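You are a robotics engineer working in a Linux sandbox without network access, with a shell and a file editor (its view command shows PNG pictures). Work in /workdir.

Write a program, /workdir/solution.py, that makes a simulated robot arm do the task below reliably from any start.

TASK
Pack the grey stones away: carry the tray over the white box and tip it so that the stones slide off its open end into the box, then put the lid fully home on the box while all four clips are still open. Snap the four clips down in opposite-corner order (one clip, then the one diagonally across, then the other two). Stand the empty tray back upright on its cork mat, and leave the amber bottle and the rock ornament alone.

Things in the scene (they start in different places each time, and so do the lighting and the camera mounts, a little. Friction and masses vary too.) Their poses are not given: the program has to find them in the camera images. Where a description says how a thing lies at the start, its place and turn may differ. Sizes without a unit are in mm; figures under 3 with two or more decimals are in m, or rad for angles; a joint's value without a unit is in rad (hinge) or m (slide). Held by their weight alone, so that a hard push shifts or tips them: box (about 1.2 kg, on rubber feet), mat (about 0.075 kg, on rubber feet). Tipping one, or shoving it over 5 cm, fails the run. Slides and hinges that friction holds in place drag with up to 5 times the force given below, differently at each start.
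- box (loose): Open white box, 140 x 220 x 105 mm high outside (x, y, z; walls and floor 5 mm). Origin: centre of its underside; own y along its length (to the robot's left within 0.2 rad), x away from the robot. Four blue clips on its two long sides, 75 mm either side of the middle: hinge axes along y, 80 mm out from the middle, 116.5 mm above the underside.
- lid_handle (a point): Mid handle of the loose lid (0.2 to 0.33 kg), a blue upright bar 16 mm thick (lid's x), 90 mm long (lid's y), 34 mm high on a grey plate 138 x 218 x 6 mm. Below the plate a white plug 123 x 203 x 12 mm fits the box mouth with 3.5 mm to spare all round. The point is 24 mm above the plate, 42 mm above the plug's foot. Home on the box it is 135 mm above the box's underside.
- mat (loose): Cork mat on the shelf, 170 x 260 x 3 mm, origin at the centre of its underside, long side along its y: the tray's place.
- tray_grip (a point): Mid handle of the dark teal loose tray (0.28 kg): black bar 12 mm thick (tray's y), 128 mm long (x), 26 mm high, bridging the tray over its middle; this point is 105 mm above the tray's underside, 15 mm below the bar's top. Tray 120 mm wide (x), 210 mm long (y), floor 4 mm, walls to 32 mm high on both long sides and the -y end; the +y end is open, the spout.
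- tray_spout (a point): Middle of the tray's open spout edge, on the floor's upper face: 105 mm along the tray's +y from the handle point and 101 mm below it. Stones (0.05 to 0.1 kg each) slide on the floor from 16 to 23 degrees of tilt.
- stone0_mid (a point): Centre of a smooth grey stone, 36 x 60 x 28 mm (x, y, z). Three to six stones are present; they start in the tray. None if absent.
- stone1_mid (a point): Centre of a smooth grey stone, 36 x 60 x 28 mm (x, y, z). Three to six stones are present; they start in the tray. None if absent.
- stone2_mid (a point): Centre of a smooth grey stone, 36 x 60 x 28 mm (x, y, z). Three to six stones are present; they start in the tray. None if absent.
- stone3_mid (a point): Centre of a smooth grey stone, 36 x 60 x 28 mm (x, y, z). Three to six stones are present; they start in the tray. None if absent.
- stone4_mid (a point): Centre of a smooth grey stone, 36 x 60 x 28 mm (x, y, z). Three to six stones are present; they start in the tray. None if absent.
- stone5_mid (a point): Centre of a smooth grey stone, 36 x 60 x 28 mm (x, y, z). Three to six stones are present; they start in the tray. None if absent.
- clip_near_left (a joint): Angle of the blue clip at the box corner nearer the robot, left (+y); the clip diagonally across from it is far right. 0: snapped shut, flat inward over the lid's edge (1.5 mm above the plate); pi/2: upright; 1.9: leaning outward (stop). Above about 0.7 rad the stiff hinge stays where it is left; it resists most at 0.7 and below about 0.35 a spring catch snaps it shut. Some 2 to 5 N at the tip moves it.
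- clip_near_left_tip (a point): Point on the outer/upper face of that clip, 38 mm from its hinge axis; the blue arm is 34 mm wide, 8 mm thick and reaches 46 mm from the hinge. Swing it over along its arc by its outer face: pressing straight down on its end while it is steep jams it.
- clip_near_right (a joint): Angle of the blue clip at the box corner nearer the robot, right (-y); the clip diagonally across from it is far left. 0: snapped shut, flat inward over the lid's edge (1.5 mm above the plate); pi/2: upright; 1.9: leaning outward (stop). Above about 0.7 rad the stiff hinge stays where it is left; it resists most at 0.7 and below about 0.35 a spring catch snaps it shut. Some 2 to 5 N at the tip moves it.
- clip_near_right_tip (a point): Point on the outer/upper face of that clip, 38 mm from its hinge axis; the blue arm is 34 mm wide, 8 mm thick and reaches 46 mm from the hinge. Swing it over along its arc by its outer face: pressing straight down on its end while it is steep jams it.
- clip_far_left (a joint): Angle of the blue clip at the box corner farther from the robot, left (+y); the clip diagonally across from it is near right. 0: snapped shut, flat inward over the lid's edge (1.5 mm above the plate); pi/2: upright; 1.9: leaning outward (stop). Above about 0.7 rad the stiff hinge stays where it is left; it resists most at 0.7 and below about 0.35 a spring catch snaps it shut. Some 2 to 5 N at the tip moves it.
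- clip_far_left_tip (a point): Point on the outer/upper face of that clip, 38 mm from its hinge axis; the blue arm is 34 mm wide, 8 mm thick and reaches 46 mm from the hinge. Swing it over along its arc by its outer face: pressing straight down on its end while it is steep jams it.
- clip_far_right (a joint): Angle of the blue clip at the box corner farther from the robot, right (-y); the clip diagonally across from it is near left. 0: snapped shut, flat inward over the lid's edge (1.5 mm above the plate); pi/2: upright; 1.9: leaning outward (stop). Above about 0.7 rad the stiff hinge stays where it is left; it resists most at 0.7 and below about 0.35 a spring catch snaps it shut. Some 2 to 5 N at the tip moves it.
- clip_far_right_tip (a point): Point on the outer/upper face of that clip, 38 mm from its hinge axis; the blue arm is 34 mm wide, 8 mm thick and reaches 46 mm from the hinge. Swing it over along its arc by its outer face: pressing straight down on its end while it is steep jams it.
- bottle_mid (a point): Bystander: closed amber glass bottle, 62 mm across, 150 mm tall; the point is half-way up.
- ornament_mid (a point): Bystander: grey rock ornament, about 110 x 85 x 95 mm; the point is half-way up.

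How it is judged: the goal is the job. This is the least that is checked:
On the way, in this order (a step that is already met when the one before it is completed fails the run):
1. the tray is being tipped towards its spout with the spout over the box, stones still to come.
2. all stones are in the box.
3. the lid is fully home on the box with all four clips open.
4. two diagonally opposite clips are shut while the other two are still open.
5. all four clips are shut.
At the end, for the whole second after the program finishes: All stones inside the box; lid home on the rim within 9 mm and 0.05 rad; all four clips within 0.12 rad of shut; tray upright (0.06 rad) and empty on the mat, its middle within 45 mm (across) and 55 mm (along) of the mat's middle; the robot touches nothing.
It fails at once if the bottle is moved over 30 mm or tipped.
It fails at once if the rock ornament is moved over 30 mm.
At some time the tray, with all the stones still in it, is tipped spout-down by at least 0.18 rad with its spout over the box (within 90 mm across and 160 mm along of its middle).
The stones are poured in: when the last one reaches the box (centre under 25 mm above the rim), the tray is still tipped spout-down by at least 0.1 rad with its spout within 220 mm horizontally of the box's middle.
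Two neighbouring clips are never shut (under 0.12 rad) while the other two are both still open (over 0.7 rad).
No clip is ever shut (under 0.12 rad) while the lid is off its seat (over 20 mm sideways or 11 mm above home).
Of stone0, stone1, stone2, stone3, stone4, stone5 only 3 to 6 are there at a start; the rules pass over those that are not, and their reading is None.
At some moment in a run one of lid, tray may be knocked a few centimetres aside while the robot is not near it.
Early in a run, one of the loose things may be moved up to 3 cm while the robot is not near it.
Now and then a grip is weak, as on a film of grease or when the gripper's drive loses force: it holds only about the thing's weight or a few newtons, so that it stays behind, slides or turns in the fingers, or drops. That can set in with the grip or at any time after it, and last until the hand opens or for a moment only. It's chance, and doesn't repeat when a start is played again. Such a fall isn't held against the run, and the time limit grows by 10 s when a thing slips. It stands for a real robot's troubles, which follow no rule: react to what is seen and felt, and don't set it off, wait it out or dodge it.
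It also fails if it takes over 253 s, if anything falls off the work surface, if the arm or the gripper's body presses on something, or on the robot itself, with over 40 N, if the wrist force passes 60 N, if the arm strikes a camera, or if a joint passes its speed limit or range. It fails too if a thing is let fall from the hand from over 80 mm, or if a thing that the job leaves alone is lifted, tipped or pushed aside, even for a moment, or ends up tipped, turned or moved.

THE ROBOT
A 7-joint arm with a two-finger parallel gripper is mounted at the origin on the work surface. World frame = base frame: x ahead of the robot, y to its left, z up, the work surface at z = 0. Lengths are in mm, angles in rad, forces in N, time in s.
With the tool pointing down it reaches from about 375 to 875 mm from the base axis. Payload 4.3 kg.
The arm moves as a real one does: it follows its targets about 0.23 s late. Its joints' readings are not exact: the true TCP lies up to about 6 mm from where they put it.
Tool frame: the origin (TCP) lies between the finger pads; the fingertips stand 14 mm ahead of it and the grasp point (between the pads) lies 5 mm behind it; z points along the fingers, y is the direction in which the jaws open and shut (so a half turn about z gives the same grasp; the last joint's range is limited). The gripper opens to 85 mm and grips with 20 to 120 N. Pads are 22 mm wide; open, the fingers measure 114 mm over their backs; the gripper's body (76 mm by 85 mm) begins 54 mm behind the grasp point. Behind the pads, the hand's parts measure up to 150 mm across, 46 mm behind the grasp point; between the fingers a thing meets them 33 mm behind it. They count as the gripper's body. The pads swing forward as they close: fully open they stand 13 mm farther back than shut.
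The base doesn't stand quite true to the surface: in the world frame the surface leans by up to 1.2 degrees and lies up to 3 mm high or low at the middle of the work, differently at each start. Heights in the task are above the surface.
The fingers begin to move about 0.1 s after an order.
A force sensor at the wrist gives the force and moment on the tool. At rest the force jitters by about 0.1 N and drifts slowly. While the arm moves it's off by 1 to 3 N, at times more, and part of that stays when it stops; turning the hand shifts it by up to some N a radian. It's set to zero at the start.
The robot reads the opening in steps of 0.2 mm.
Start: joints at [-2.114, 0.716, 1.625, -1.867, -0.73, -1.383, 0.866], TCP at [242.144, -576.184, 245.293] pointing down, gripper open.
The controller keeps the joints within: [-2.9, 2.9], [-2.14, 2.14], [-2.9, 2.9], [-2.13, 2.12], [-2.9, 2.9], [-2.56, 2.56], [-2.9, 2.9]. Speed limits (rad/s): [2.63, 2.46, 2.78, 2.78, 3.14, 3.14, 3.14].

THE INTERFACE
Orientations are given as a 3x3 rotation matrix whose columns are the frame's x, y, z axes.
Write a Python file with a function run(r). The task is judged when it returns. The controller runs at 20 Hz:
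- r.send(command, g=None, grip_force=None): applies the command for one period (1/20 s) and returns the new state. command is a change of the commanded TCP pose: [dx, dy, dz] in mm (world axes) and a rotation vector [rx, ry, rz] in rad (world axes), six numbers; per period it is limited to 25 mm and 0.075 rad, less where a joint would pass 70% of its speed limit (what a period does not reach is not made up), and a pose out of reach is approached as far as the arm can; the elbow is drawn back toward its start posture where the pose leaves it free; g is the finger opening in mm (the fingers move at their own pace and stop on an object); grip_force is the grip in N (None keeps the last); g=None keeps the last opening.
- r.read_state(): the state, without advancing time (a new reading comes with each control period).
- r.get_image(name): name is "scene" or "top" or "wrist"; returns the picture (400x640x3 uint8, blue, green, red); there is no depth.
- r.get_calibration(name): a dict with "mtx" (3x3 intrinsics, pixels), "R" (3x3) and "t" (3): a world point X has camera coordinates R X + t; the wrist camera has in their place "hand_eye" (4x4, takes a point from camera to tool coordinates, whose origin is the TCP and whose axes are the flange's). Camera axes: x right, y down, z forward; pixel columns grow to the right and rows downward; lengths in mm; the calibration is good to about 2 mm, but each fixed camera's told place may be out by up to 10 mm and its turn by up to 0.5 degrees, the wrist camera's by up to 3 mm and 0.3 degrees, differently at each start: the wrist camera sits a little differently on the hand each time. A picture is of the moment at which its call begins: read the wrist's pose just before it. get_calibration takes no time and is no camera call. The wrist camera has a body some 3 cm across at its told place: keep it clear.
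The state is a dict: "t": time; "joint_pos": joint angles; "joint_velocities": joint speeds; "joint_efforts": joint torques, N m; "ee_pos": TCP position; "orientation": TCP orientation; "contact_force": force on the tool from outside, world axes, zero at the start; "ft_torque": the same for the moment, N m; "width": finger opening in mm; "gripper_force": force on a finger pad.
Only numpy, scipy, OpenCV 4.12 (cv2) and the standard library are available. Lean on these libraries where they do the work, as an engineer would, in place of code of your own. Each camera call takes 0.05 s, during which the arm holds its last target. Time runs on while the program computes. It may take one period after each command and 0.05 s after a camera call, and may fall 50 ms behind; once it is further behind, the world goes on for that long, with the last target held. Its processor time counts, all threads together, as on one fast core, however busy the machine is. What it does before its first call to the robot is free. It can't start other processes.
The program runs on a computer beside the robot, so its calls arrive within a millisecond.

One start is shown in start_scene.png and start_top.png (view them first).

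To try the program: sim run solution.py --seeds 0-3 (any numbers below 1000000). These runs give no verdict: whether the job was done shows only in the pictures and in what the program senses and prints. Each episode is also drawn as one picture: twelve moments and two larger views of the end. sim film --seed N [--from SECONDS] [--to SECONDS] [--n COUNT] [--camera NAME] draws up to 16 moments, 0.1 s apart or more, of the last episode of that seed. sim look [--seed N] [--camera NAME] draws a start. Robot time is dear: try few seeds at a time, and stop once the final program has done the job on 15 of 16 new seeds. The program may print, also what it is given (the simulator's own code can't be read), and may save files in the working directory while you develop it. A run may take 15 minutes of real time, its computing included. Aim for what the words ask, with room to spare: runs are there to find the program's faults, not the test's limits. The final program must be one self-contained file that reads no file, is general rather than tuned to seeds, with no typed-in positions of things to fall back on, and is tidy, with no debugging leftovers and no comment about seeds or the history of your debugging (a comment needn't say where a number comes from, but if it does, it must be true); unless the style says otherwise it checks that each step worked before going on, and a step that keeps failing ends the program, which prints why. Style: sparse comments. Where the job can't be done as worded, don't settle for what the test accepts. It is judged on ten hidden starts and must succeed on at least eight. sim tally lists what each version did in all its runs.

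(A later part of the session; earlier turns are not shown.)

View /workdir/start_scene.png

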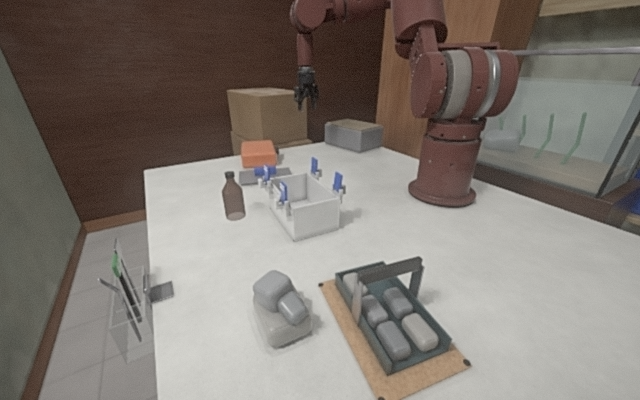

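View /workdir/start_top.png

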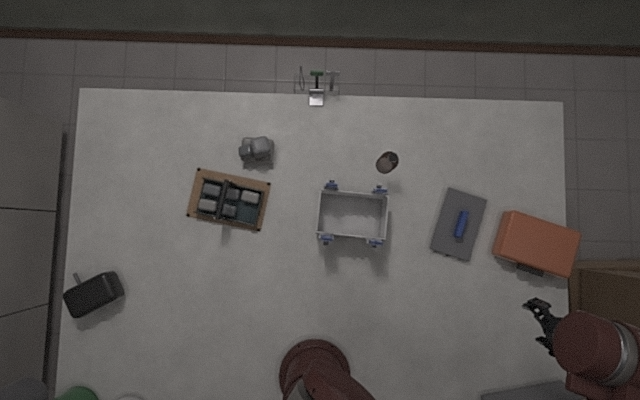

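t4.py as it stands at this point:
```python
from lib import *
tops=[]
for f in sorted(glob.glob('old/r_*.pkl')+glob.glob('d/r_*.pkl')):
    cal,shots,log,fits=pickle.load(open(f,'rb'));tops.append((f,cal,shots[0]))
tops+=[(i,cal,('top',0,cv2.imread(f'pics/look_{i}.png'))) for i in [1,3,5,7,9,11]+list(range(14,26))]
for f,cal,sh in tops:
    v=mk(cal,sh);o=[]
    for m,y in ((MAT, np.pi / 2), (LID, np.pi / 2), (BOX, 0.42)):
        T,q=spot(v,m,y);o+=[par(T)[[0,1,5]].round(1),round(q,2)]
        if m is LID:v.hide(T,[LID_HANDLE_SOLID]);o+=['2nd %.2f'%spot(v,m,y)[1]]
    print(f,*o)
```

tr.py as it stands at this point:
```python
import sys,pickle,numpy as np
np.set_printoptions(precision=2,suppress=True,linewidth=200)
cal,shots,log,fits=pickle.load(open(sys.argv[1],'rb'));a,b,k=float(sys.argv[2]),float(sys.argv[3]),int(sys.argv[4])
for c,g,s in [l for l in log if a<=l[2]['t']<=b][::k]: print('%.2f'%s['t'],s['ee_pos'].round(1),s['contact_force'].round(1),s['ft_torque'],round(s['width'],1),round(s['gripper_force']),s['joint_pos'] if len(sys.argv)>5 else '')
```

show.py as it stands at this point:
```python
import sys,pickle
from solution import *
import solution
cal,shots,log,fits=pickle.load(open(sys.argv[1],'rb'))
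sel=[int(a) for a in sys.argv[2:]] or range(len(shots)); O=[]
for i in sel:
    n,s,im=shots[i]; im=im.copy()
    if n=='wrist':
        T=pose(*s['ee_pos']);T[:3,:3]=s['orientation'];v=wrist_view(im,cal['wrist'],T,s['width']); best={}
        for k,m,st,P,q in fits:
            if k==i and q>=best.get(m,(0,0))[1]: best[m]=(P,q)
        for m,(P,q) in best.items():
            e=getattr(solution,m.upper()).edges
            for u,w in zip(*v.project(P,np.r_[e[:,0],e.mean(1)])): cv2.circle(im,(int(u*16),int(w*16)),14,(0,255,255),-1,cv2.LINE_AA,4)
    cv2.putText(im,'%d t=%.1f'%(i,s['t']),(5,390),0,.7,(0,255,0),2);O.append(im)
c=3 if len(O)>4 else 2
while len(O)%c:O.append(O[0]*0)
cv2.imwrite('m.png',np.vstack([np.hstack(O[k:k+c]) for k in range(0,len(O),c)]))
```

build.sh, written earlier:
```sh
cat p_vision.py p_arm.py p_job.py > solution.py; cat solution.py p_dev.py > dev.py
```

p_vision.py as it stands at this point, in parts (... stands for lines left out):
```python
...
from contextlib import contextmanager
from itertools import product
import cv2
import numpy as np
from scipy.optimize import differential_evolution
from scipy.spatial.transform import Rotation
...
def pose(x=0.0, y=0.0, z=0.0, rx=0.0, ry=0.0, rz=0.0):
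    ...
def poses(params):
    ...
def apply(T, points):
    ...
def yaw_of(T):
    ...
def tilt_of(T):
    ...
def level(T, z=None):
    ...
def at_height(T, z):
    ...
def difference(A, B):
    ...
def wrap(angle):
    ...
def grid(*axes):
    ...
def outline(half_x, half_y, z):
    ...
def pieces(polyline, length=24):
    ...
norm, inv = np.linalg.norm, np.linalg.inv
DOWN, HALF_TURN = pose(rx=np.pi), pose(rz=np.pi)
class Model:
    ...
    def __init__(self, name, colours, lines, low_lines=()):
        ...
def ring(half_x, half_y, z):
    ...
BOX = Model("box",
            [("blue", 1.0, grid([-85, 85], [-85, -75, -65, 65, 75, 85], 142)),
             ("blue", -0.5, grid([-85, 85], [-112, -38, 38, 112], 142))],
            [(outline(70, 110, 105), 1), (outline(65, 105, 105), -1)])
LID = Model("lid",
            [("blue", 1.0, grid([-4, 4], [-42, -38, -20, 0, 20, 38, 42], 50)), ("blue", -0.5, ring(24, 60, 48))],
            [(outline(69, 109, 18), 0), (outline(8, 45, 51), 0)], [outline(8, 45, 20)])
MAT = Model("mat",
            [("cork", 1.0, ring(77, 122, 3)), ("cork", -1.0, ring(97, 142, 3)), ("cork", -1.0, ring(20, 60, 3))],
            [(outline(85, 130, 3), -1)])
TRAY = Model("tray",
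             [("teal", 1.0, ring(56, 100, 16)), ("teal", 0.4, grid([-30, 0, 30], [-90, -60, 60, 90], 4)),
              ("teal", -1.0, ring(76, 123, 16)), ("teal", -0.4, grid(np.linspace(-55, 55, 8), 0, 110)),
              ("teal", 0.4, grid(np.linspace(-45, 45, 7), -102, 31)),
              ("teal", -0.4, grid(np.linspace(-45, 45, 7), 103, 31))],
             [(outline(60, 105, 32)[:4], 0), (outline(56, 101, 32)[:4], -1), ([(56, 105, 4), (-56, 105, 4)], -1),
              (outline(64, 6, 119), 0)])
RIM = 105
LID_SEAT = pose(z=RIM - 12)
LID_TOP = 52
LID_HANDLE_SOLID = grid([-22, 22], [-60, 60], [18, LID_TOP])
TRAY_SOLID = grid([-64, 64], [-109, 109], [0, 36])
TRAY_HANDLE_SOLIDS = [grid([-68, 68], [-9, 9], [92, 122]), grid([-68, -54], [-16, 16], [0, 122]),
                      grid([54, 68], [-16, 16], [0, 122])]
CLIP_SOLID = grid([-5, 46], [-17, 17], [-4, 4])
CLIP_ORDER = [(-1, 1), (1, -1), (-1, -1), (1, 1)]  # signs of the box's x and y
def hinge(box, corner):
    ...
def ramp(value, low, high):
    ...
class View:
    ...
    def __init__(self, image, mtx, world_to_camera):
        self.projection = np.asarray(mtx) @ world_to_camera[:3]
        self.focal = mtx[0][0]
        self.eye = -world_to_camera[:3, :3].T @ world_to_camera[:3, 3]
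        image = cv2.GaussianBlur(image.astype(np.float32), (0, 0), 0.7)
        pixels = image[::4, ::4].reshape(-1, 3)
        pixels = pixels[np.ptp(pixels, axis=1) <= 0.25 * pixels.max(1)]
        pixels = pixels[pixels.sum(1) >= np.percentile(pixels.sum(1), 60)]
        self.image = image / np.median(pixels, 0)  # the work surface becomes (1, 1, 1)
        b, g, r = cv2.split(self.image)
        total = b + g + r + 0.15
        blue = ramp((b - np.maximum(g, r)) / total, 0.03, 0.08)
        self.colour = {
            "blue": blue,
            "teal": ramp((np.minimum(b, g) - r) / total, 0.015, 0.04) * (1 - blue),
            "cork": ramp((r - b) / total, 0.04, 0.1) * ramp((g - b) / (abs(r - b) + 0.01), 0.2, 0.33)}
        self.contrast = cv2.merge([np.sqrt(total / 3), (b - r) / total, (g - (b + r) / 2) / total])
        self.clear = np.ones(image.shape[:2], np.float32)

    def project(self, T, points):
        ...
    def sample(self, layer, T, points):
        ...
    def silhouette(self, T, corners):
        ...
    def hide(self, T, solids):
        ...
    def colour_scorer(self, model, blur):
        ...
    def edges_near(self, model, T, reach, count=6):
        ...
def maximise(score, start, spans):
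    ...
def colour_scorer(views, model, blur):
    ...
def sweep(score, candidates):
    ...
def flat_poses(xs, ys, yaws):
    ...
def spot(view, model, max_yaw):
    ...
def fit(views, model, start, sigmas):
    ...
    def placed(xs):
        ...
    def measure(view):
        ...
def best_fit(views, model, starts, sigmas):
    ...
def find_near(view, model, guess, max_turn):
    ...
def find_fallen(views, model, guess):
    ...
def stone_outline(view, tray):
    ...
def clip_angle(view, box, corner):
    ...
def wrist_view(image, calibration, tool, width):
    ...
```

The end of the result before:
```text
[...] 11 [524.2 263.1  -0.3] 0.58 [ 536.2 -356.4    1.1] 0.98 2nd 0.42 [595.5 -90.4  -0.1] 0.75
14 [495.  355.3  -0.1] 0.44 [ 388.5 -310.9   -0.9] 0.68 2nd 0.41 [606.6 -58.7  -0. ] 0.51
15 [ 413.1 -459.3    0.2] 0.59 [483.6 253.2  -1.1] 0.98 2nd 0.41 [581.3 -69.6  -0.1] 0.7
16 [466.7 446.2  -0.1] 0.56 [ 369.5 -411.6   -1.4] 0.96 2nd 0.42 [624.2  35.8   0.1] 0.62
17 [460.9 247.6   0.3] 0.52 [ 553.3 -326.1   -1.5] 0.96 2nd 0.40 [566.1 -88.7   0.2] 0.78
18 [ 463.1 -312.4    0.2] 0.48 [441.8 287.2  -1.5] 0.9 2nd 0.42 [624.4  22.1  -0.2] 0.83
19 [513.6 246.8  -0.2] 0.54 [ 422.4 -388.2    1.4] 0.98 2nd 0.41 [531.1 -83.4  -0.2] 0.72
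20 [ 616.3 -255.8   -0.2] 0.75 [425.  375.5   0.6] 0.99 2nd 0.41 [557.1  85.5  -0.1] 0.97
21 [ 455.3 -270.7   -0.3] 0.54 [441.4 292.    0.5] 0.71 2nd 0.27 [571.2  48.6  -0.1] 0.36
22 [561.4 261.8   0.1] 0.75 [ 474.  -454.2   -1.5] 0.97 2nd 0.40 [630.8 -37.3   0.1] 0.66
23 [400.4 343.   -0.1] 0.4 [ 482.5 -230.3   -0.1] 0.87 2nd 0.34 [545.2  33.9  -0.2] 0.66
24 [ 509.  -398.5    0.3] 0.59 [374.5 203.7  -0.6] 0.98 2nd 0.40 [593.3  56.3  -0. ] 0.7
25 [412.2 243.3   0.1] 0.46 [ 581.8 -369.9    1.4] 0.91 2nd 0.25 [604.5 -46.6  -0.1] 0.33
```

```bash
cd /workdir; sed -i 's|/ total, 0.03, 0.08)|/ total, 0.028, 0.06)|' p_vision.py; sh build.sh; OMP_NUM_THREADS=1 python3 t4.py | egrep '^(14|21|25|3|9) '; sim run dev.py --seeds 7-10
```

```text
3 [ 428.  -346.3   -0. ] 0.63 [567.9 246.2  -0.2] 0.99 2nd 0.39 [543.8 -29.9   0.2] 0.63
9 [ 479.7 -274.2   -0.2] 0.57 [457.6 365.8   1.2] 0.99 2nd 0.39 [563.1  39.3  -0.2] 0.8
14 [495.  355.3  -0.1] 0.44 [ 387.5 -311.3   -0.9] 0.89 2nd 0.42 [608.3 -59.4   0. ] 0.69
21 [ 455.3 -270.7   -0.3] 0.54 [441.1 294.1   0.5] 0.91 2nd 0.36 [571.8  48.4  -0.1] 0.52
25 [412.2 243.3   0.1] 0.46 [ 581.4 -369.8    1.4] 0.97 2nd 0.35 [604.7 -46.1  -0.1] 0.5
seed 7: ran (122.77 s, 3.07 s of it while the program computed)
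  peaks (forces smoothed over 0.04 s; joint_speed as a share of its limit): {'wrist_N': 52.51, 'joint_speed': 0.56}
  printed:
    d/r_13961.pkl
       loc 1 4.8 box [568.8   -40.4     0.1     0.001  -0.002  -0.09 ] 0.7 0.95
       4.8 s  done: find the things
       loc 2 7.3 tray [ 414.8   -417.2     -5.4      0.009   -0.005    0.312] 0.71 1.06
       loc 2 7.3 mat [ 416.4   -416.5     -8.9      0.005   -0.005    0.214] 0.9 0.85
       loc 3 9.6 tray [ 416.5   -416.4     -2.7     -0.004   -0.012    0.314] 0.8 0.9
      12.9 s  the hand met something in its way
       fit 4 16.2 tray [ 555.7   -183.3    180.6      0.006   -0.001   -0.09 ] 0.87
       loc 4 16.2 box [565.9   -35.      0.1     0.001  -0.002  -0.088] 0.66 0.47
       fit 5 25.8 tray [ 416.8   -417.6     36.      -0.      -0.005    0.215] 0.86
       touch after 6.9 [-0.8 -1.   4.2 65.1 76.8 31.5]
       loc 6 33.2 tray [ 414.1   -417.5     -4.5      0.003    0.007    0.213] 0.69 1.45
       loc 6 33.2 mat [ 416.5   -416.5     -9.       0.004   -0.003    0.214] 0.92 0.91
       stones 0
      33.2 s  done: pour the stones and stand the tray on its mat
       loc 7 36.4 box [568.2   -40.     -0.5     0.002   0.     -0.09 ] 0.73 0.96
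      clip 1.65  clip 1.75  clip 1.60  clip 1.50
       loc 8 38.9 lid [422.    256.8    -1.1    -0.001  -0.005  -1.035] 0.73 1.0
       loc 9 42.6 lid [421.7   261.3     2.6     0.004   0.001  -1.033] 0.63 0.71
      45.7 s  the grip on the lid is weak
       loc 10 49.0 box [566.9   -38.5    -1.5     0.003  -0.001  -0.09 ] 0.71 0.95
      clip 1.60  clip 1.75  clip 1.60  clip 1.50
       loc 11 51.4 lid [421.8   259.5     2.3    -0.019  -0.003  -1.03 ] 0.65 1.0
       loc 12 54.8 lid [422.1   261.8    -0.      0.01   -0.009  -1.028] 0.62 0.71
      57.8 s  the hand met something in its way
       loc 13 61.1 box [566.7   -38.3    -1.5     0.004   0.     -0.09 ] 0.73 0.96
      clip 1.60  clip 1.75  clip 1.60  clip 1.55
       loc 14 63.4 lid [422.1   251.4    -2.8     0.001  -0.01   -1.148] 0.67 1.0
       loc 15 67.1 lid [422.8   256.      2.      0.005   0.001  -1.147] 0.7 0.71
      70.0 s  the hand met something in its way
       loc 16 73.2 box [566.7   -38.4    -1.5     0.004   0.001  -0.09 ] 0.73 0.96
      clip 1.65  clip 1.75  clip 1.60  clip 1.55
       loc 17 75.7 lid [416.2   261.8     9.9     0.007   0.03   -0.981] 0.64 0.99
       loc 18 79.3 lid [415.7   261.9    -0.1     0.014  -0.01   -0.982] 0.7 0.71
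       loc 19 80.3 lid [415.7   262.     -0.2     0.01   -0.009  -0.983] 0.66 0.71
      83.2 s  the hand met something in its way
       loc 20 86.5 box [566.7   -38.2    -1.4     0.004   0.001  -0.09 ] 0.75 0.95
      clip 1.65  clip 1.75  clip 1.60  clip 1.55
       loc 21 88.8 lid [418.1   264.9     0.6    -0.006  -0.003  -0.986] 0.73 1.0
       loc 22 92.3 lid [418.    267.4     0.      0.011  -0.01   -0.988] 0.61 0.71
      95.2 s  the hand met something in its way
       loc 23 98.5 box [566.6   -38.3    -1.5     0.004   0.001  -0.09 ] 0.74 0.96
      clip 1.65  clip 1.75  clip 1.60  clip 1.50
       loc 24 100.8 lid [418.4   257.1    10.4     0.007   0.017  -1.134] 0.67 0.99
       loc 25 104.5 lid [417.    257.4     2.3     0.002   0.001  -1.138] 0.68 0.71
       loc 26 105.3 lid [417.    257.5     2.1     0.004   0.001  -1.138] 0.7 0.71
     108.2 s  the hand met something in its way
       loc 27 111.5 box [566.7   -38.4    -1.5     0.003   0.001  -0.09 ] 0.74 0.96
      clip 1.65  clip 1.75  clip 1.60  clip 1.55
       loc 28 113.8 lid [410.8   263.5    10.4     0.01    0.03   -0.994] 0.67 0.99
       loc 29 117.6 lid [410.2   263.3    -0.2     0.01   -0.009  -0.997] 0.72 0.71
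       loc 30 118.6 lid [410.3   263.4    -0.3     0.011  -0.009  -0.997] 0.67 0.71
     121.5 s  the hand met something in its way
     121.5 s  stopped: could not put the lid home: the hand met something in its way
seed 8: ran (125.52 s, 2.48 s of it while the program computed)
  peaks (forces smoothed over 0.04 s; joint_speed as a share of its limit): {'wrist_N': 22.39, 'joint_speed': 0.45}
  printed:
    d/r_16870.pkl
       loc 1 5.2 box [616.9    36.8    -0.5    -0.001  -0.001   0.13 ] 0.61 0.85
       5.2 s  done: find the things
       loc 2 8.7 tray [443.3   445.9     1.6     0.      0.01   -0.109] 0.71 1.09
       loc 2 8.7 mat [452.2   435.7    -2.1    -0.001   0.005  -0.061] 0.88 0.74
       loc 3 11.4 tray [443.9   447.6     3.9    -0.003   0.003  -0.11 ] 0.74 0.83
       fit 4 15.3 tray [444.4   448.5    21.2    -0.006   0.002  -0.11 ] 0.7
       fit 5 20.6 tray [ 635.5   -107.4    180.1     -0.009   -0.       0.13 ] 0.8
       loc 5 20.6 box [614.2    39.8    -0.1    -0.001   0.      0.132] 0.57 0.51
       fit 6 31.3 tray [453.2   436.     43.6    -0.007   0.003  -0.061] 0.8
       touch after 6.2 [ -0.4   1.3   4.5 -45.3  92.4 -15. ]
       loc 7 38.5 tray [456.9   511.5    -0.1     0.001   0.004  -0.062] 0.66 1.33
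       loc 7 38.5 mat [452.7   436.1    -1.9    -0.007   0.005  -0.061] 0.75 0.4
       stones 0
       loc 8 40.7 tray [458.    512.6     4.1    -0.002   0.004  -0.061] 0.8 1.16
       fit 9 44.5 tray [458.3   513.4    20.5    -0.007   0.004  -0.063] 0.79
       fit 10 47.8 tray [453.7   436.2    43.6    -0.013   0.002  -0.061] 0.8
       touch after 7.5 [  -1.5    0.6    8.1 -242.4  215.5  -27.6]
       loc 11 55.5 tray [453.2   433.8     2.     -0.001   0.003  -0.061] 0.7 1.39
       loc 11 55.5 mat [452.8   436.2    -2.1    -0.004   0.002  -0.061] 0.9 0.93
       stones 0
      55.5 s  done: pour the stones and stand the tray on its mat
       loc 12 59.0 box [617.5    36.6    -0.5    -0.002  -0.001   0.13 ] 0.67 0.88
      clip 1.70  clip 1.50  clip 1.55  clip 1.70
       loc 13 61.8 lid [ 361.9   -418.8      0.5      0.005    0.001   -1.404] 0.72 0.99
       loc 14 64.5 lid [ 363.5   -416.5     -0.      -0.015   -0.      -1.408] 0.67 0.71
      67.7 s  the hand met something in its way
       fit 15 72.3 lid [617.1    38.9   181.4     0.004   0.004   0.13 ] 0.82
       touch after 19.8 [  -0.2    0.8    5.1 -159.2  275.1   -2.8]
       loc 16 85.2 lid [617.3    34.6    86.9    -0.01    0.011   0.129] 0.65 1.0
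      85.2 s  done: put the lid home
      clip 0.20  clip 0.15  clip 1.55  clip 1.70
       loc 17 102.5 lid [617.9    34.5    89.2    -0.011   0.011   0.133] 0.65 1.0
     102.5 s  done: shut one diagonal pair of clips
      clip 0.00  clip 0.00  clip 0.15  clip 0.05
       loc 18 120.4 lid [619.     35.4    90.7     0.      0.001   0.129] 0.65 1.0
     120.4 s  done: shut all four clips
       loc 19 123.9 tray [452.3   433.6     1.9    -0.004   0.006  -0.063] 0.67 1.4
       loc 19 123.9 mat [452.    435.8    -1.9    -0.      0.007  -0.061] 0.89 0.93
       stones 0
     123.9 s  done: leave the empty tray on its mat
seed 9: ran (58.44 s, 6.19 s of it while the program computed)
  peaks (forces smoothed over 0.04 s; joint_speed as a share of its limit): {'wrist_N': 30.31, 'joint_speed': 0.42}
  printed:
    d/r_32177.pkl
       loc 1 5.1 box [560.4   -78.9     0.5    -0.008   0.002   0.129] 0.79 0.98
       5.1 s  done: find the things
       loc 2 8.2 tray [470.9   270.9     0.8    -0.009   0.012   0.232] 0.64 0.49
       loc 2 8.2 mat [465.9   253.6    -1.6    -0.002   0.009   0.269] 0.78 0.71
       loc 3 10.8 tray [470.6   271.8     1.8    -0.004   0.006   0.233] 0.66 0.57
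      14.3 s  the hand met something in its way
       fit 4 19.0 tray [ 581.1   -222.3    182.7     -0.006    0.002    0.13 ] 0.73
       loc 4 19.0 box [556.9   -79.      0.7    -0.008   0.003   0.13 ] 0.69 0.51
       fit 5 30.1 tray [464.2   252.9    42.5    -0.012   0.021   0.268] 0.65
       touch after 9.5 [-0.1  1.3  4.   3.1 10.6 -3.7]
       loc 6 38.4 tray [368.7   294.     -3.7     0.002  -0.005   0.987] 0.13 0.7
      38.4 s  the tray is not where it was expected
       loc 8 42.0 tray [411.4   332.6   -36.8    -0.208  -0.198   0.325] 0.19 0.61
       loc 8 42.0 tray [410.6   332.7   -38.7    -0.194  -0.19    0.319] 0.21 0.6
      42.0 s  the tray is not where it was expected
       loc 10 46.9 tray [397.4   323.9   -34.7    -0.252   0.049   0.301] 0.18 0.57
       loc 10 46.9 tray [397.4   323.3   -33.5    -0.253   0.069   0.302] 0.24 0.56
      46.9 s  the tray is not where it was expected
       loc 12 51.3 tray [389.7   306.7   -14.5    -0.723   0.601   0.043] 0.2 0.69
       loc 12 51.3 tray [390.1   306.7   -13.1    -0.722   0.605   0.042] 0.22 0.68
      51.3 s  the tray is not where it was expected
       loc 14 55.8 tray [412.2   329.5   -39.9    -0.25   -0.16    0.347] 0.2 0.58
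       loc 14 55.8 tray [412.1   329.5   -39.8    -0.247  -0.144   0.348] 0.22 0.58
      55.8 s  the tray is not where it was expected
      55.8 s  stopped: could not pour the stones and stand the tray on its mat: the tray is not where it was expected
seed 10: ran (143.16 s, 2.71 s of it while the program computed)
  peaks (forces smoothed over 0.04 s; joint_speed as a share of its limit): {'wrist_N': 47.53, 'joint_speed': 0.46}
  printed:
    d/r_8060.pkl
       loc 1 4.8 box [594.2    23.3    -0.8    -0.001   0.002  -0.121] 0.68 1.0
       4.8 s  done: find the things
       loc 2 7.4 tray [ 437.    -305.4      1.       0.012    0.023    0.15 ] 0.69 1.16
       loc 2 7.4 mat [ 431.9   -316.9     -2.       0.004    0.004    0.226] 0.8 0.92
       loc 3 10.0 tray [ 438.3   -304.5      1.5      0.005    0.009    0.153] 0.66 1.03
      13.4 s  the hand met something in its way
       fit 4 16.9 tray [ 578.2   -118.     179.7     -0.001    0.002   -0.119] 0.67
       loc 4 16.9 box [592.2    30.     -0.4     0.      0.004  -0.122] 0.72 0.75
       fit 5 26.9 tray [ 432.2   -317.1     41.9     -0.007    0.001    0.226] 0.7
       touch after 10.3 [  0.4   2.1   4.7  47.   33.8 -24.3]
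       loc 6 35.5 tray [ 430.7   -317.9      0.6      0.01     0.01     0.226] 0.72 1.3
       loc 6 35.5 mat [ 431.6   -315.5     -2.5      0.004    0.006    0.224] 0.78 0.92
       stones 0
      35.5 s  done: pour the stones and stand the tray on its mat
       loc 7 38.1 box [593.6    23.3    -1.6    -0.002   0.002  -0.121] 0.73 1.0
      clip 1.75  clip 1.65  clip 1.75  clip 1.80
       loc 8 41.3 lid [447.4   285.6     3.9    -0.004   0.     -1.508] 0.63 1.0
       loc 9 44.0 lid [444.    286.1     0.3    -0.012   0.014  -1.508] 0.67 0.71
      47.0 s  the hand met something in its way
       loc 10 50.8 box [592.5    23.8    -2.2    -0.002   0.005  -0.121] 0.71 1.0
      clip 1.75  clip 1.65  clip 1.75  clip 1.80
       loc 11 53.8 lid [438.5   288.3     2.1     0.006  -0.004  -1.585] 0.62 0.99
       loc 12 57.0 lid [438.3   290.      0.2    -0.012   0.013  -1.587] 0.69 0.71
      60.2 s  the grip on the lid is weak
       loc 13 64.2 box [592.7    23.7    -2.1    -0.002   0.003  -0.122] 0.72 1.0
      clip 1.75  clip 1.65  clip 1.75  clip 1.80
       loc 14 67.3 lid [438.6   291.2     2.1     0.006   0.     -1.582] 0.65 0.99
       loc 15 70.4 lid [436.8   292.5     0.3    -0.014   0.014  -1.584] 0.69 0.71
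      73.4 s  the hand met something in its way
       loc 16 77.3 box [592.7    23.7    -2.1    -0.002   0.003  -0.122] 0.72 1.0
      clip 1.75  clip 1.65  clip 1.75  clip 1.80
       loc 17 80.5 lid [428.4   289.9     1.6     0.001   0.001  -1.725] 0.72 0.99
       loc 18 83.7 lid [428.2   291.1     0.2    -0.014   0.006  -1.727] 0.69 0.71
      86.9 s  the hand met something in its way
       fit 19 90.9 lid [591.3    23.9   181.4    -0.009   0.015  -0.119] 0.74
       touch after 18.6 [  0.4  -0.7   4.6  12.2 216.7 -11.5]
       loc 20 103.5 lid [592.2    22.8    91.1     0.008   0.003  -0.135] 0.66 1.0
     103.5 s  done: put the lid home
      clip 0.10  clip 0.15  clip 1.75  clip 1.85
       loc 21 121.0 lid [592.7    22.     89.8     0.      0.011  -0.121] 0.71 1.0
     121.0 s  done: shut one diagonal pair of clips
      clip 0.15  clip 0.10  clip 0.10  clip 0.15
       loc 22 139.1 lid [591.9    22.3    90.4     0.005   0.006  -0.12 ] 0.66 1.0
     139.1 s  done: shut all four clips
       loc 23 141.5 tray [ 431.    -319.1      0.7      0.013    0.009    0.223] 0.67 1.29
       loc 23 141.5 mat [ 432.1   -316.8     -2.1      0.003    0.009    0.224] 0.8 0.92
       stones 0
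     141.5 s  done: leave the empty tray on its mat
seed 7 drawn, picture: /workdir/pics/film_13_7.png
seed 8 drawn, picture: /workdir/pics/film_13_8.png
seed 9 drawn, picture: /workdir/pics/film_13_9.png
seed 10 drawn, picture: /workdir/pics/film_13_10.png
4 run
```

```bash
cd /workdir; python3 tr.py d/r_13961.pkl 11.3 13.2 1; echo; python3 tr.py d/r_13961.pkl 43.8 45.7 2; echo;python3 tr.py d/r_13961.pkl 56 58 1; echo; python3 tr.py d/r_8060.pkl 58.4 60.2 2; python3 show.py d/r_32177.pkl 2 3 5 6 7 8; cp m.png a.png;  python3 show.py d/r_13961.pkl 8 9 17 18 24 25; python3 -c "
import cv2,numpy as np
cv2.imwrite('m.png',np.vstack([cv2.imread(f) for f in ('a.png','m.png')]))"
```

View /workdir/m.png

```text
11.33 [ 415.6 -416.7   97.9] [-0.1 -0.3  0.2] [-0.    0.    0.01] 44.9 0 
11.38 [ 415.4 -416.7   97.8] [-0.1 -0.1 -0.2] [0. 0. 0.] 44.9 0 
11.43 [ 415.3 -416.7   97.7] [-0.1 -0.3 -0.5] [0.   0.01 0.  ] 39.1 0 
11.48 [ 415.3 -416.7   97.6] [-0.  -0.2 -0. ] [-0.01  0.01  0.  ] 31.7 0 
11.53 [ 415.3 -416.7   97.6] [-0.  -0.1 -0.1] [ 0.    0.01 -0.  ] 24.3 0 
11.58 [ 415.3 -416.8   97.6] [  2.9 -10.7   3.4] [-1.68 -0.46 -0.05] 16.7 5 
11.63 [ 415.3 -416.8   97.7] [-2.1  2.5  9.5] [ 0.93  0.47 -0.08] 11.7 23 
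11.68 [ 415.3 -416.8   97.7] [-3.8 -0.5 10.6] [ 0.37  0.77 -0.08] 11.7 23 
11.73 [ 415.4 -416.8   97.7] [-5.2 -2.7 10.7] [ 0.01  1.   -0.08] 11.7 23 
11.78 [ 415.4 -416.8   97.7] [-5.2 -2.6 10.6] [-0.03  1.03 -0.08] 11.7 23 
11.83 [ 415.4 -416.8   97.7] [-5.  -2.6 10.7] [-0.03  1.04 -0.08] 11.7 23 
11.88 [ 415.4 -416.8   97.7] [-5.4 -2.6 10.8] [-0.04  1.04 -0.08] 11.7 23 
11.93 [ 415.4 -416.8   97.7] [-5.1 -2.6 10.8] [-0.02  1.04 -0.08] 11.7 23 
11.98 [ 415.4 -416.8   97.7] [-5.2 -2.8 10.7] [-0.04  1.04 -0.08] 11.7 23 
12.03 [ 415.4 -416.8   97.7] [-5.4 -2.7 10.7] [-0.03  1.04 -0.07] 11.7 23 
12.08 [ 415.4 -416.8   97.7] [-5.1 -2.7 10.7] [-0.03  1.04 -0.09] 11.7 23 
12.13 [ 415.4 -416.8   97.7] [-8.1 -0.2 32.1] [ 0.73  1.55 -0.1 ] 10.9 88 
12.18 [ 415.4 -416.8   97.7] [-8.1 -0.9 32.2] [ 0.64  1.62 -0.12] 10.9 88 
12.23 [ 415.4 -416.8   97.7] [-8.4 -0.8 32.2] [ 0.63  1.62 -0.13] 10.9 88 
12.28 [ 415.4 -416.8   97.7] [-8.1 -0.9 32.1] [ 0.63  1.63 -0.13] 10.9 88 
12.33 [ 415.4 -416.8   97.7] [-8.  -0.8 32.2] [ 0.64  1.63 -0.14] 10.9 88 
12.38 [ 415.4 -416.8   97.7] [-8.3 -0.6 32.4] [ 0.63  1.62 -0.13] 10.9 88 
12.43 [ 415.4 -416.8   97.7] [-8.5 -0.9 32.4] [ 0.63  1.63 -0.12] 10.9 88 
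12.48 [ 415.4 -416.8   97.7] [-8.3 -0.6 32.2] [ 0.63  1.63 -0.14] 10.9 88 
12.53 [ 415.4 -416.8   97.7] [-8.2 -0.8 32.4] [ 0.64  1.63 -0.13] 10.9 88 
12.58 [ 415.4 -416.8   97.8] [-7.   0.6 22.5] [ 0.91  1.39 -0.13] 10.9 88 
12.63 [ 415.4 -416.8   97.9] [ 0.1 -0.9  2. ] [ 0.53  0.21 -0.08] 10.9 88 
12.68 [ 415.3 -416.6   98. ] [ 2.1 -0.5 -0.5] [ 0.44 -0.17 -0.13] 10.9 88 
12.73 [ 415.2 -416.5   98.1] [ 1.8 -0.8 -1.5] [ 0.3  -0.23 -0.14] 10.9 88 
12.78 [ 415.  -416.2   98.3] [ 1.2  0.  -3.6] [ 0.26 -0.2  -0.1 ] 10.9 88 
12.83 [ 414.8 -416.    98.6] [ 0.3  0.4 -6.4] [ 0.2  -0.07 -0.04] 10.9 88 
12.88 [ 414.7 -415.9   98.9] [-0.7  0.3 -7.2] [ 0.    0.11 -0.  ] 10.9 88 
12.93 [ 414.8 -415.9   99.3] [-0.6  0.5 -7.4] [ 0.06  0.03 -0.01] 10.9 87 
12.98 [ 415.1 -415.9   99.8] [-0.1  0.5 -7.4] [0.05 0.02 0.02] 10.9 87 
13.03 [ 415.2 -416.   100.3] [-0.2  0.4 -7.6] [ 0.02  0.03 -0.01] 10.9 88 
13.08 [ 415.3 -415.9  100.9] [-0.2 -0.2 -7.5] [-0.    0.04  0.02] 10.9 87 
13.13 [ 415.3 -415.5  102. ] [-0.8 -0.3 -7.7] [-0.02  0.06 -0.01] 10.9 87 
13.18 [ 415.3 -414.7  104. ] [ 0.1  0.4 -8.5] [ 0.02 -0.07  0.01] 10.9 87 

43.84 [420.9 260.6  42.7] [-0.4 -0.4  0. ] [-0.    0.02  0.01] 44.9 0 
43.94 [421.3 260.9  42.5] [-0.3 -0.2 -0.2] [-0.    0.    0.01] 44.9 0 
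44.04 [421.6 261.1  42.5] [-0.6 -0.1 -0.1] [-0.01  0.02 -0.  ] 44.9 0 
44.14 [421.8 260.9  42.5] [-0.4 -0.2 -0.1] [-0.01  0.02  0.01] 44.9 0 
44.24 [421.9 260.9  42.5] [-0.4 -0.1 -0.2] [-0.    0.02  0.  ] 44.9 0 
44.34 [421.7 260.9  42.3] [-0.7  0.   0.4] [-0.    0.02 -0.  ] 31.7 0 
44.44 [421.5 260.9  42. ] [-0.7 -0.   0.2] [0.01 0.04 0.01] 16.7 0 
44.54 [421.6 260.9  42. ] [-2.6 -0.8 24.8] [ 0.27  0.69 -0.05] 15.7 23 
44.64 [421.5 260.9  42. ] [-0.9  0.5  1.5] [ 0.3   0.15 -0.02] 15.7 20 
44.74 [421.5 260.9  42. ] [ 0.3 -0.6  1.5] [ 0.11 -0.01 -0.01] 15.7 20 
44.84 [421.5 260.9  41.9] [ 0.4 -0.6  1.6] [ 0.1  -0.01  0.01] 15.7 20 
44.94 [421.5 260.8  41.9] [ 0.3 -0.6  1.7] [ 0.1  -0.01 -0.  ] 15.7 20 
45.04 [421.5 260.9  41.9] [ 0.3 -0.4  1.6] [ 0.09 -0.01 -0.01] 15.7 21 
45.14 [421.5 260.9  42. ] [-0.9 -0.1 -0. ] [0.16 0.16 0.01] 15.7 21 
45.24 [421.7 260.9  42.5] [-0.1  0.1 -1.8] [0.04 0.03 0.  ] 15.7 21 
45.34 [421.6 260.8  43.1] [-0.3  0.3 -2.3] [-0.  0. -0.] 15.7 21 
45.44 [421.4 261.5  43.7] [-0.5 -0.7  0.4] [0.   0.01 0.01] 29.0 0 
45.54 [421.1 261.8  43.8] [-0.6 -0.2 -0.1] [-0.01  0.02  0.  ] 43.7 0 
45.64 [421.2 261.5  43.8] [ 0.1 -0.6 -0.1] [0.   0.01 0.01] 44.9 0 

56.04 [421.  261.5  43.7] [-0.2  0.   0.1] [0.01 0.02 0.  ] 44.9 0 
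56.09 [421.  261.5  42. ] [-0.8  0.5 -0.4] [0.01 0.02 0.01] 44.9 0 
56.14 [421.  261.5  40.8] [ 0.1  0.9 -0.3] [0.01 0.02 0.01] 44.9 0 
56.19 [421.1 261.6  40.2] [-0.5 -0.1  0. ] [0.   0.02 0.01] 44.9 0 
56.24 [421.2 261.8  39.9] [-0.2  0.  -0.1] [-0.    0.02  0.01] 44.9 0 
56.29 [421.5 261.9  39.9] [-0.3  0.1 -0.1] [ 0.01  0.02 -0.  ] 44.9 0 
56.34 [421.6 262.1  39.9] [-0.3  0.1 -0.1] [0.   0.02 0.01] 44.9 0 
56.39 [421.8 262.   40. ] [-0.1  0.1  0.2] [0.   0.02 0.  ] 44.9 0 
56.44 [421.9 261.9  40. ] [-0.3  0.  -0.4] [-0.    0.02  0.  ] 44.9 0 
56.49 [422.  261.8  40. ] [-0.4 -0.1 -0.1] [-0.    0.02  0.01] 44.9 0 
56.54 [422.1 261.7  40. ] [-0.6 -0.2 -0.2] [ 0.    0.02 -0.01] 44.9 0 
56.59 [422.1 261.7  40. ] [-0.4 -0.1  0.2] [0.   0.02 0.  ] 44.9 0 
56.64 [422.1 261.6  39.9] [-0.5 -0.3 -0.4] [-0.01  0.03  0.  ] 39.1 0 
56.69 [421.9 261.7  39.8] [-0.2 -0.3  0.1] [0.01 0.03 0.  ] 31.7 0 
56.74 [421.8 261.7  39.6] [-0.5 -0.3  0.1] [0.01 0.02 0.  ] 24.3 0 
56.79 [421.7 261.7  39.5] [ 0.2 -0.9  0.2] [-0.05 -0.02  0.  ] 16.7 0 
56.84 [421.7 261.7  39.5] [-2.2 -1.1 21.4] [ 0.33  0.6  -0.02] 15.9 24 
56.89 [421.7 261.7  39.5] [-2.1 -0.5 20.8] [ 0.42  0.57 -0.03] 15.9 23 
56.94 [421.7 261.7  39.5] [-1.8 -0.6 20.6] [ 0.43  0.52 -0.03] 15.9 23 
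56.99 [421.7 261.7  39.5] [-1.4 -0.7 20.4] [ 0.4   0.5  -0.03] 15.9 23 
57.04 [421.7 261.7  39.5] [-1.4 -0.5 20.5] [ 0.41  0.5  -0.03] 15.9 23 
57.09 [421.7 261.7  39.5] [-1.6 -0.7 20.3] [ 0.4   0.49 -0.02] 15.9 23 
57.14 [421.7 261.7  39.5] [-1.6 -0.6 20.5] [ 0.4   0.49 -0.03] 15.9 23 
57.19 [421.7 261.7  39.5] [-1.7 -0.5 20.5] [ 0.41  0.49 -0.03] 15.9 23 
57.24 [421.7 261.7  39.5] [-1.6 -0.9 20.5] [ 0.41  0.49 -0.02] 15.9 23 
57.29 [421.7 261.7  39.5] [-1.6 -0.7 20.6] [ 0.39  0.5  -0.02] 15.9 23 
57.34 [421.7 261.7  39.6] [-5.7 -4.6 49.6] [ 0.29  1.49 -0.06] 15.2 60 
57.39 [421.7 261.7  39.6] [-5.2 -4.8 48.9] [ 0.19  1.42 -0.06] 15.2 60 
57.44 [421.8 261.7  39.6] [-5.1 -4.9 33.3] [ 0.13  1.41 -0.05] 15.2 58 
57.49 [421.8 261.8  39.7] [-3.  -1.  16.1] [ 0.77  1.06 -0.  ] 15.2 58 
57.54 [422.  261.9  39.9] [-2.5  1.3 10.7] [ 0.93  0.86 -0.  ] 15.2 58 
57.59 [422.1 261.9  40.2] [-2.2  0.9  4.9] [0.53 0.56 0.01] 15.0 58 
57.64 [422.1 262.   40.4] [-0.5  0.  -0.2] [0.12 0.27 0.01] 15.0 58 
57.69 [422.1 262.   40.5] [-0.   0.1 -1.9] [-0.01  0.07  0.01] 15.0 58 
57.74 [421.9 262.2  40.7] [-0.2  0.3 -2.7] [0.02 0.02 0.  ] 15.0 58 
57.79 [421.7 262.1  41. ] [-0.5  0.2 -2.4] [0.03 0.02 0.  ] 15.0 58 
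57.84 [421.6 261.8  41.4] [-0.1  0.4 -2.4] [0.   0.02 0.01] 15.0 58 
57.89 [421.5 261.5  41.8] [ 0.1 -0.3 -2.6] [0.   0.04 0.01] 15.0 58 
57.94 [421.5 261.3  42.4] [ 0.4  0.2 -2.7] [0.03 0.02 0.  ] 15.0 58 
57.99 [421.3 260.7  43.5] [ 0.3 -0.2 -2.5] [0.   0.   0.01] 15.0 58 

58.43 [438.3 289.   40.1] [ 0.3 -0.5  0.2] [ 0.   -0.    0.01] 44.9 0 
58.53 [438.5 289.2  40.1] [-0.4 -0.5 -0. ] [-0.   -0.    0.01] 44.9 0 
58.63 [438.6 289.1  40.1] [-0.1 -0.3 -0. ] [ 0.02 -0.01  0.01] 44.9 0 
58.73 [438.7 289.   40.1] [-0.1 -0.5  0. ] [-0.01  0.    0.02] 44.9 0 
58.83 [438.6 289.   39.8] [-0.5 -0.4 -0.3] [ 0.   -0.01  0.01] 31.7 0 
58.93 [438.4 288.9  39.6] [-0.7 -0.8  0.5] [-0.03  0.03  0.  ] 16.7 0 
59.03 [438.4 289.   39.6] [-2.5 -1.1 24.7] [-0.44  0.49 -0.07] 15.7 24 
59.13 [438.4 289.   39.5] [-1.  -0.2  0.6] [-0.2   0.16 -0.03] 15.7 21 
59.23 [438.4 289.   39.5] [ 0.4 -0.3  0.7] [-0.21 -0.08 -0.01] 15.9 13 
59.33 [438.4 289.   39.5] [ 0.3 -0.1  0.6] [-0.18 -0.07 -0.02] 15.9 11 
59.43 [438.4 289.   39.5] [ 0.4 -0.3  0.8] [-0.18 -0.07 -0.01] 15.9 11 
59.53 [438.4 289.   39.5] [ 0.4 -0.5  0.7] [-0.19 -0.08 -0.01] 15.9 11 
59.63 [438.4 289.   39.5] [-0.2 -0.5 -0.2] [-0.21  0.09 -0.04] 15.9 11 
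59.73 [438.2 289.4  39.8] [ 0.2 -1.1 -0.7] [-0.24 -0.04  0.02] 15.9 10 
59.83 [437.9 289.9  40.5] [-0.3 -1.  -1. ] [-0.24  0.01  0.02] 15.9 10 
59.93 [438.4 290.7  41.3] [-0.  -0.5  0.2] [ 0.02 -0.01  0.01] 29.3 0 
60.03 [438.8 290.5  41.7] [-0.2 -0.5  0.3] [ 0.   -0.    0.02] 43.9 0 
60.13 [439.  289.9  41.7] [-0.1 -0.5  0.2] [ 0.01 -0.01  0.02] 44.9 0
```

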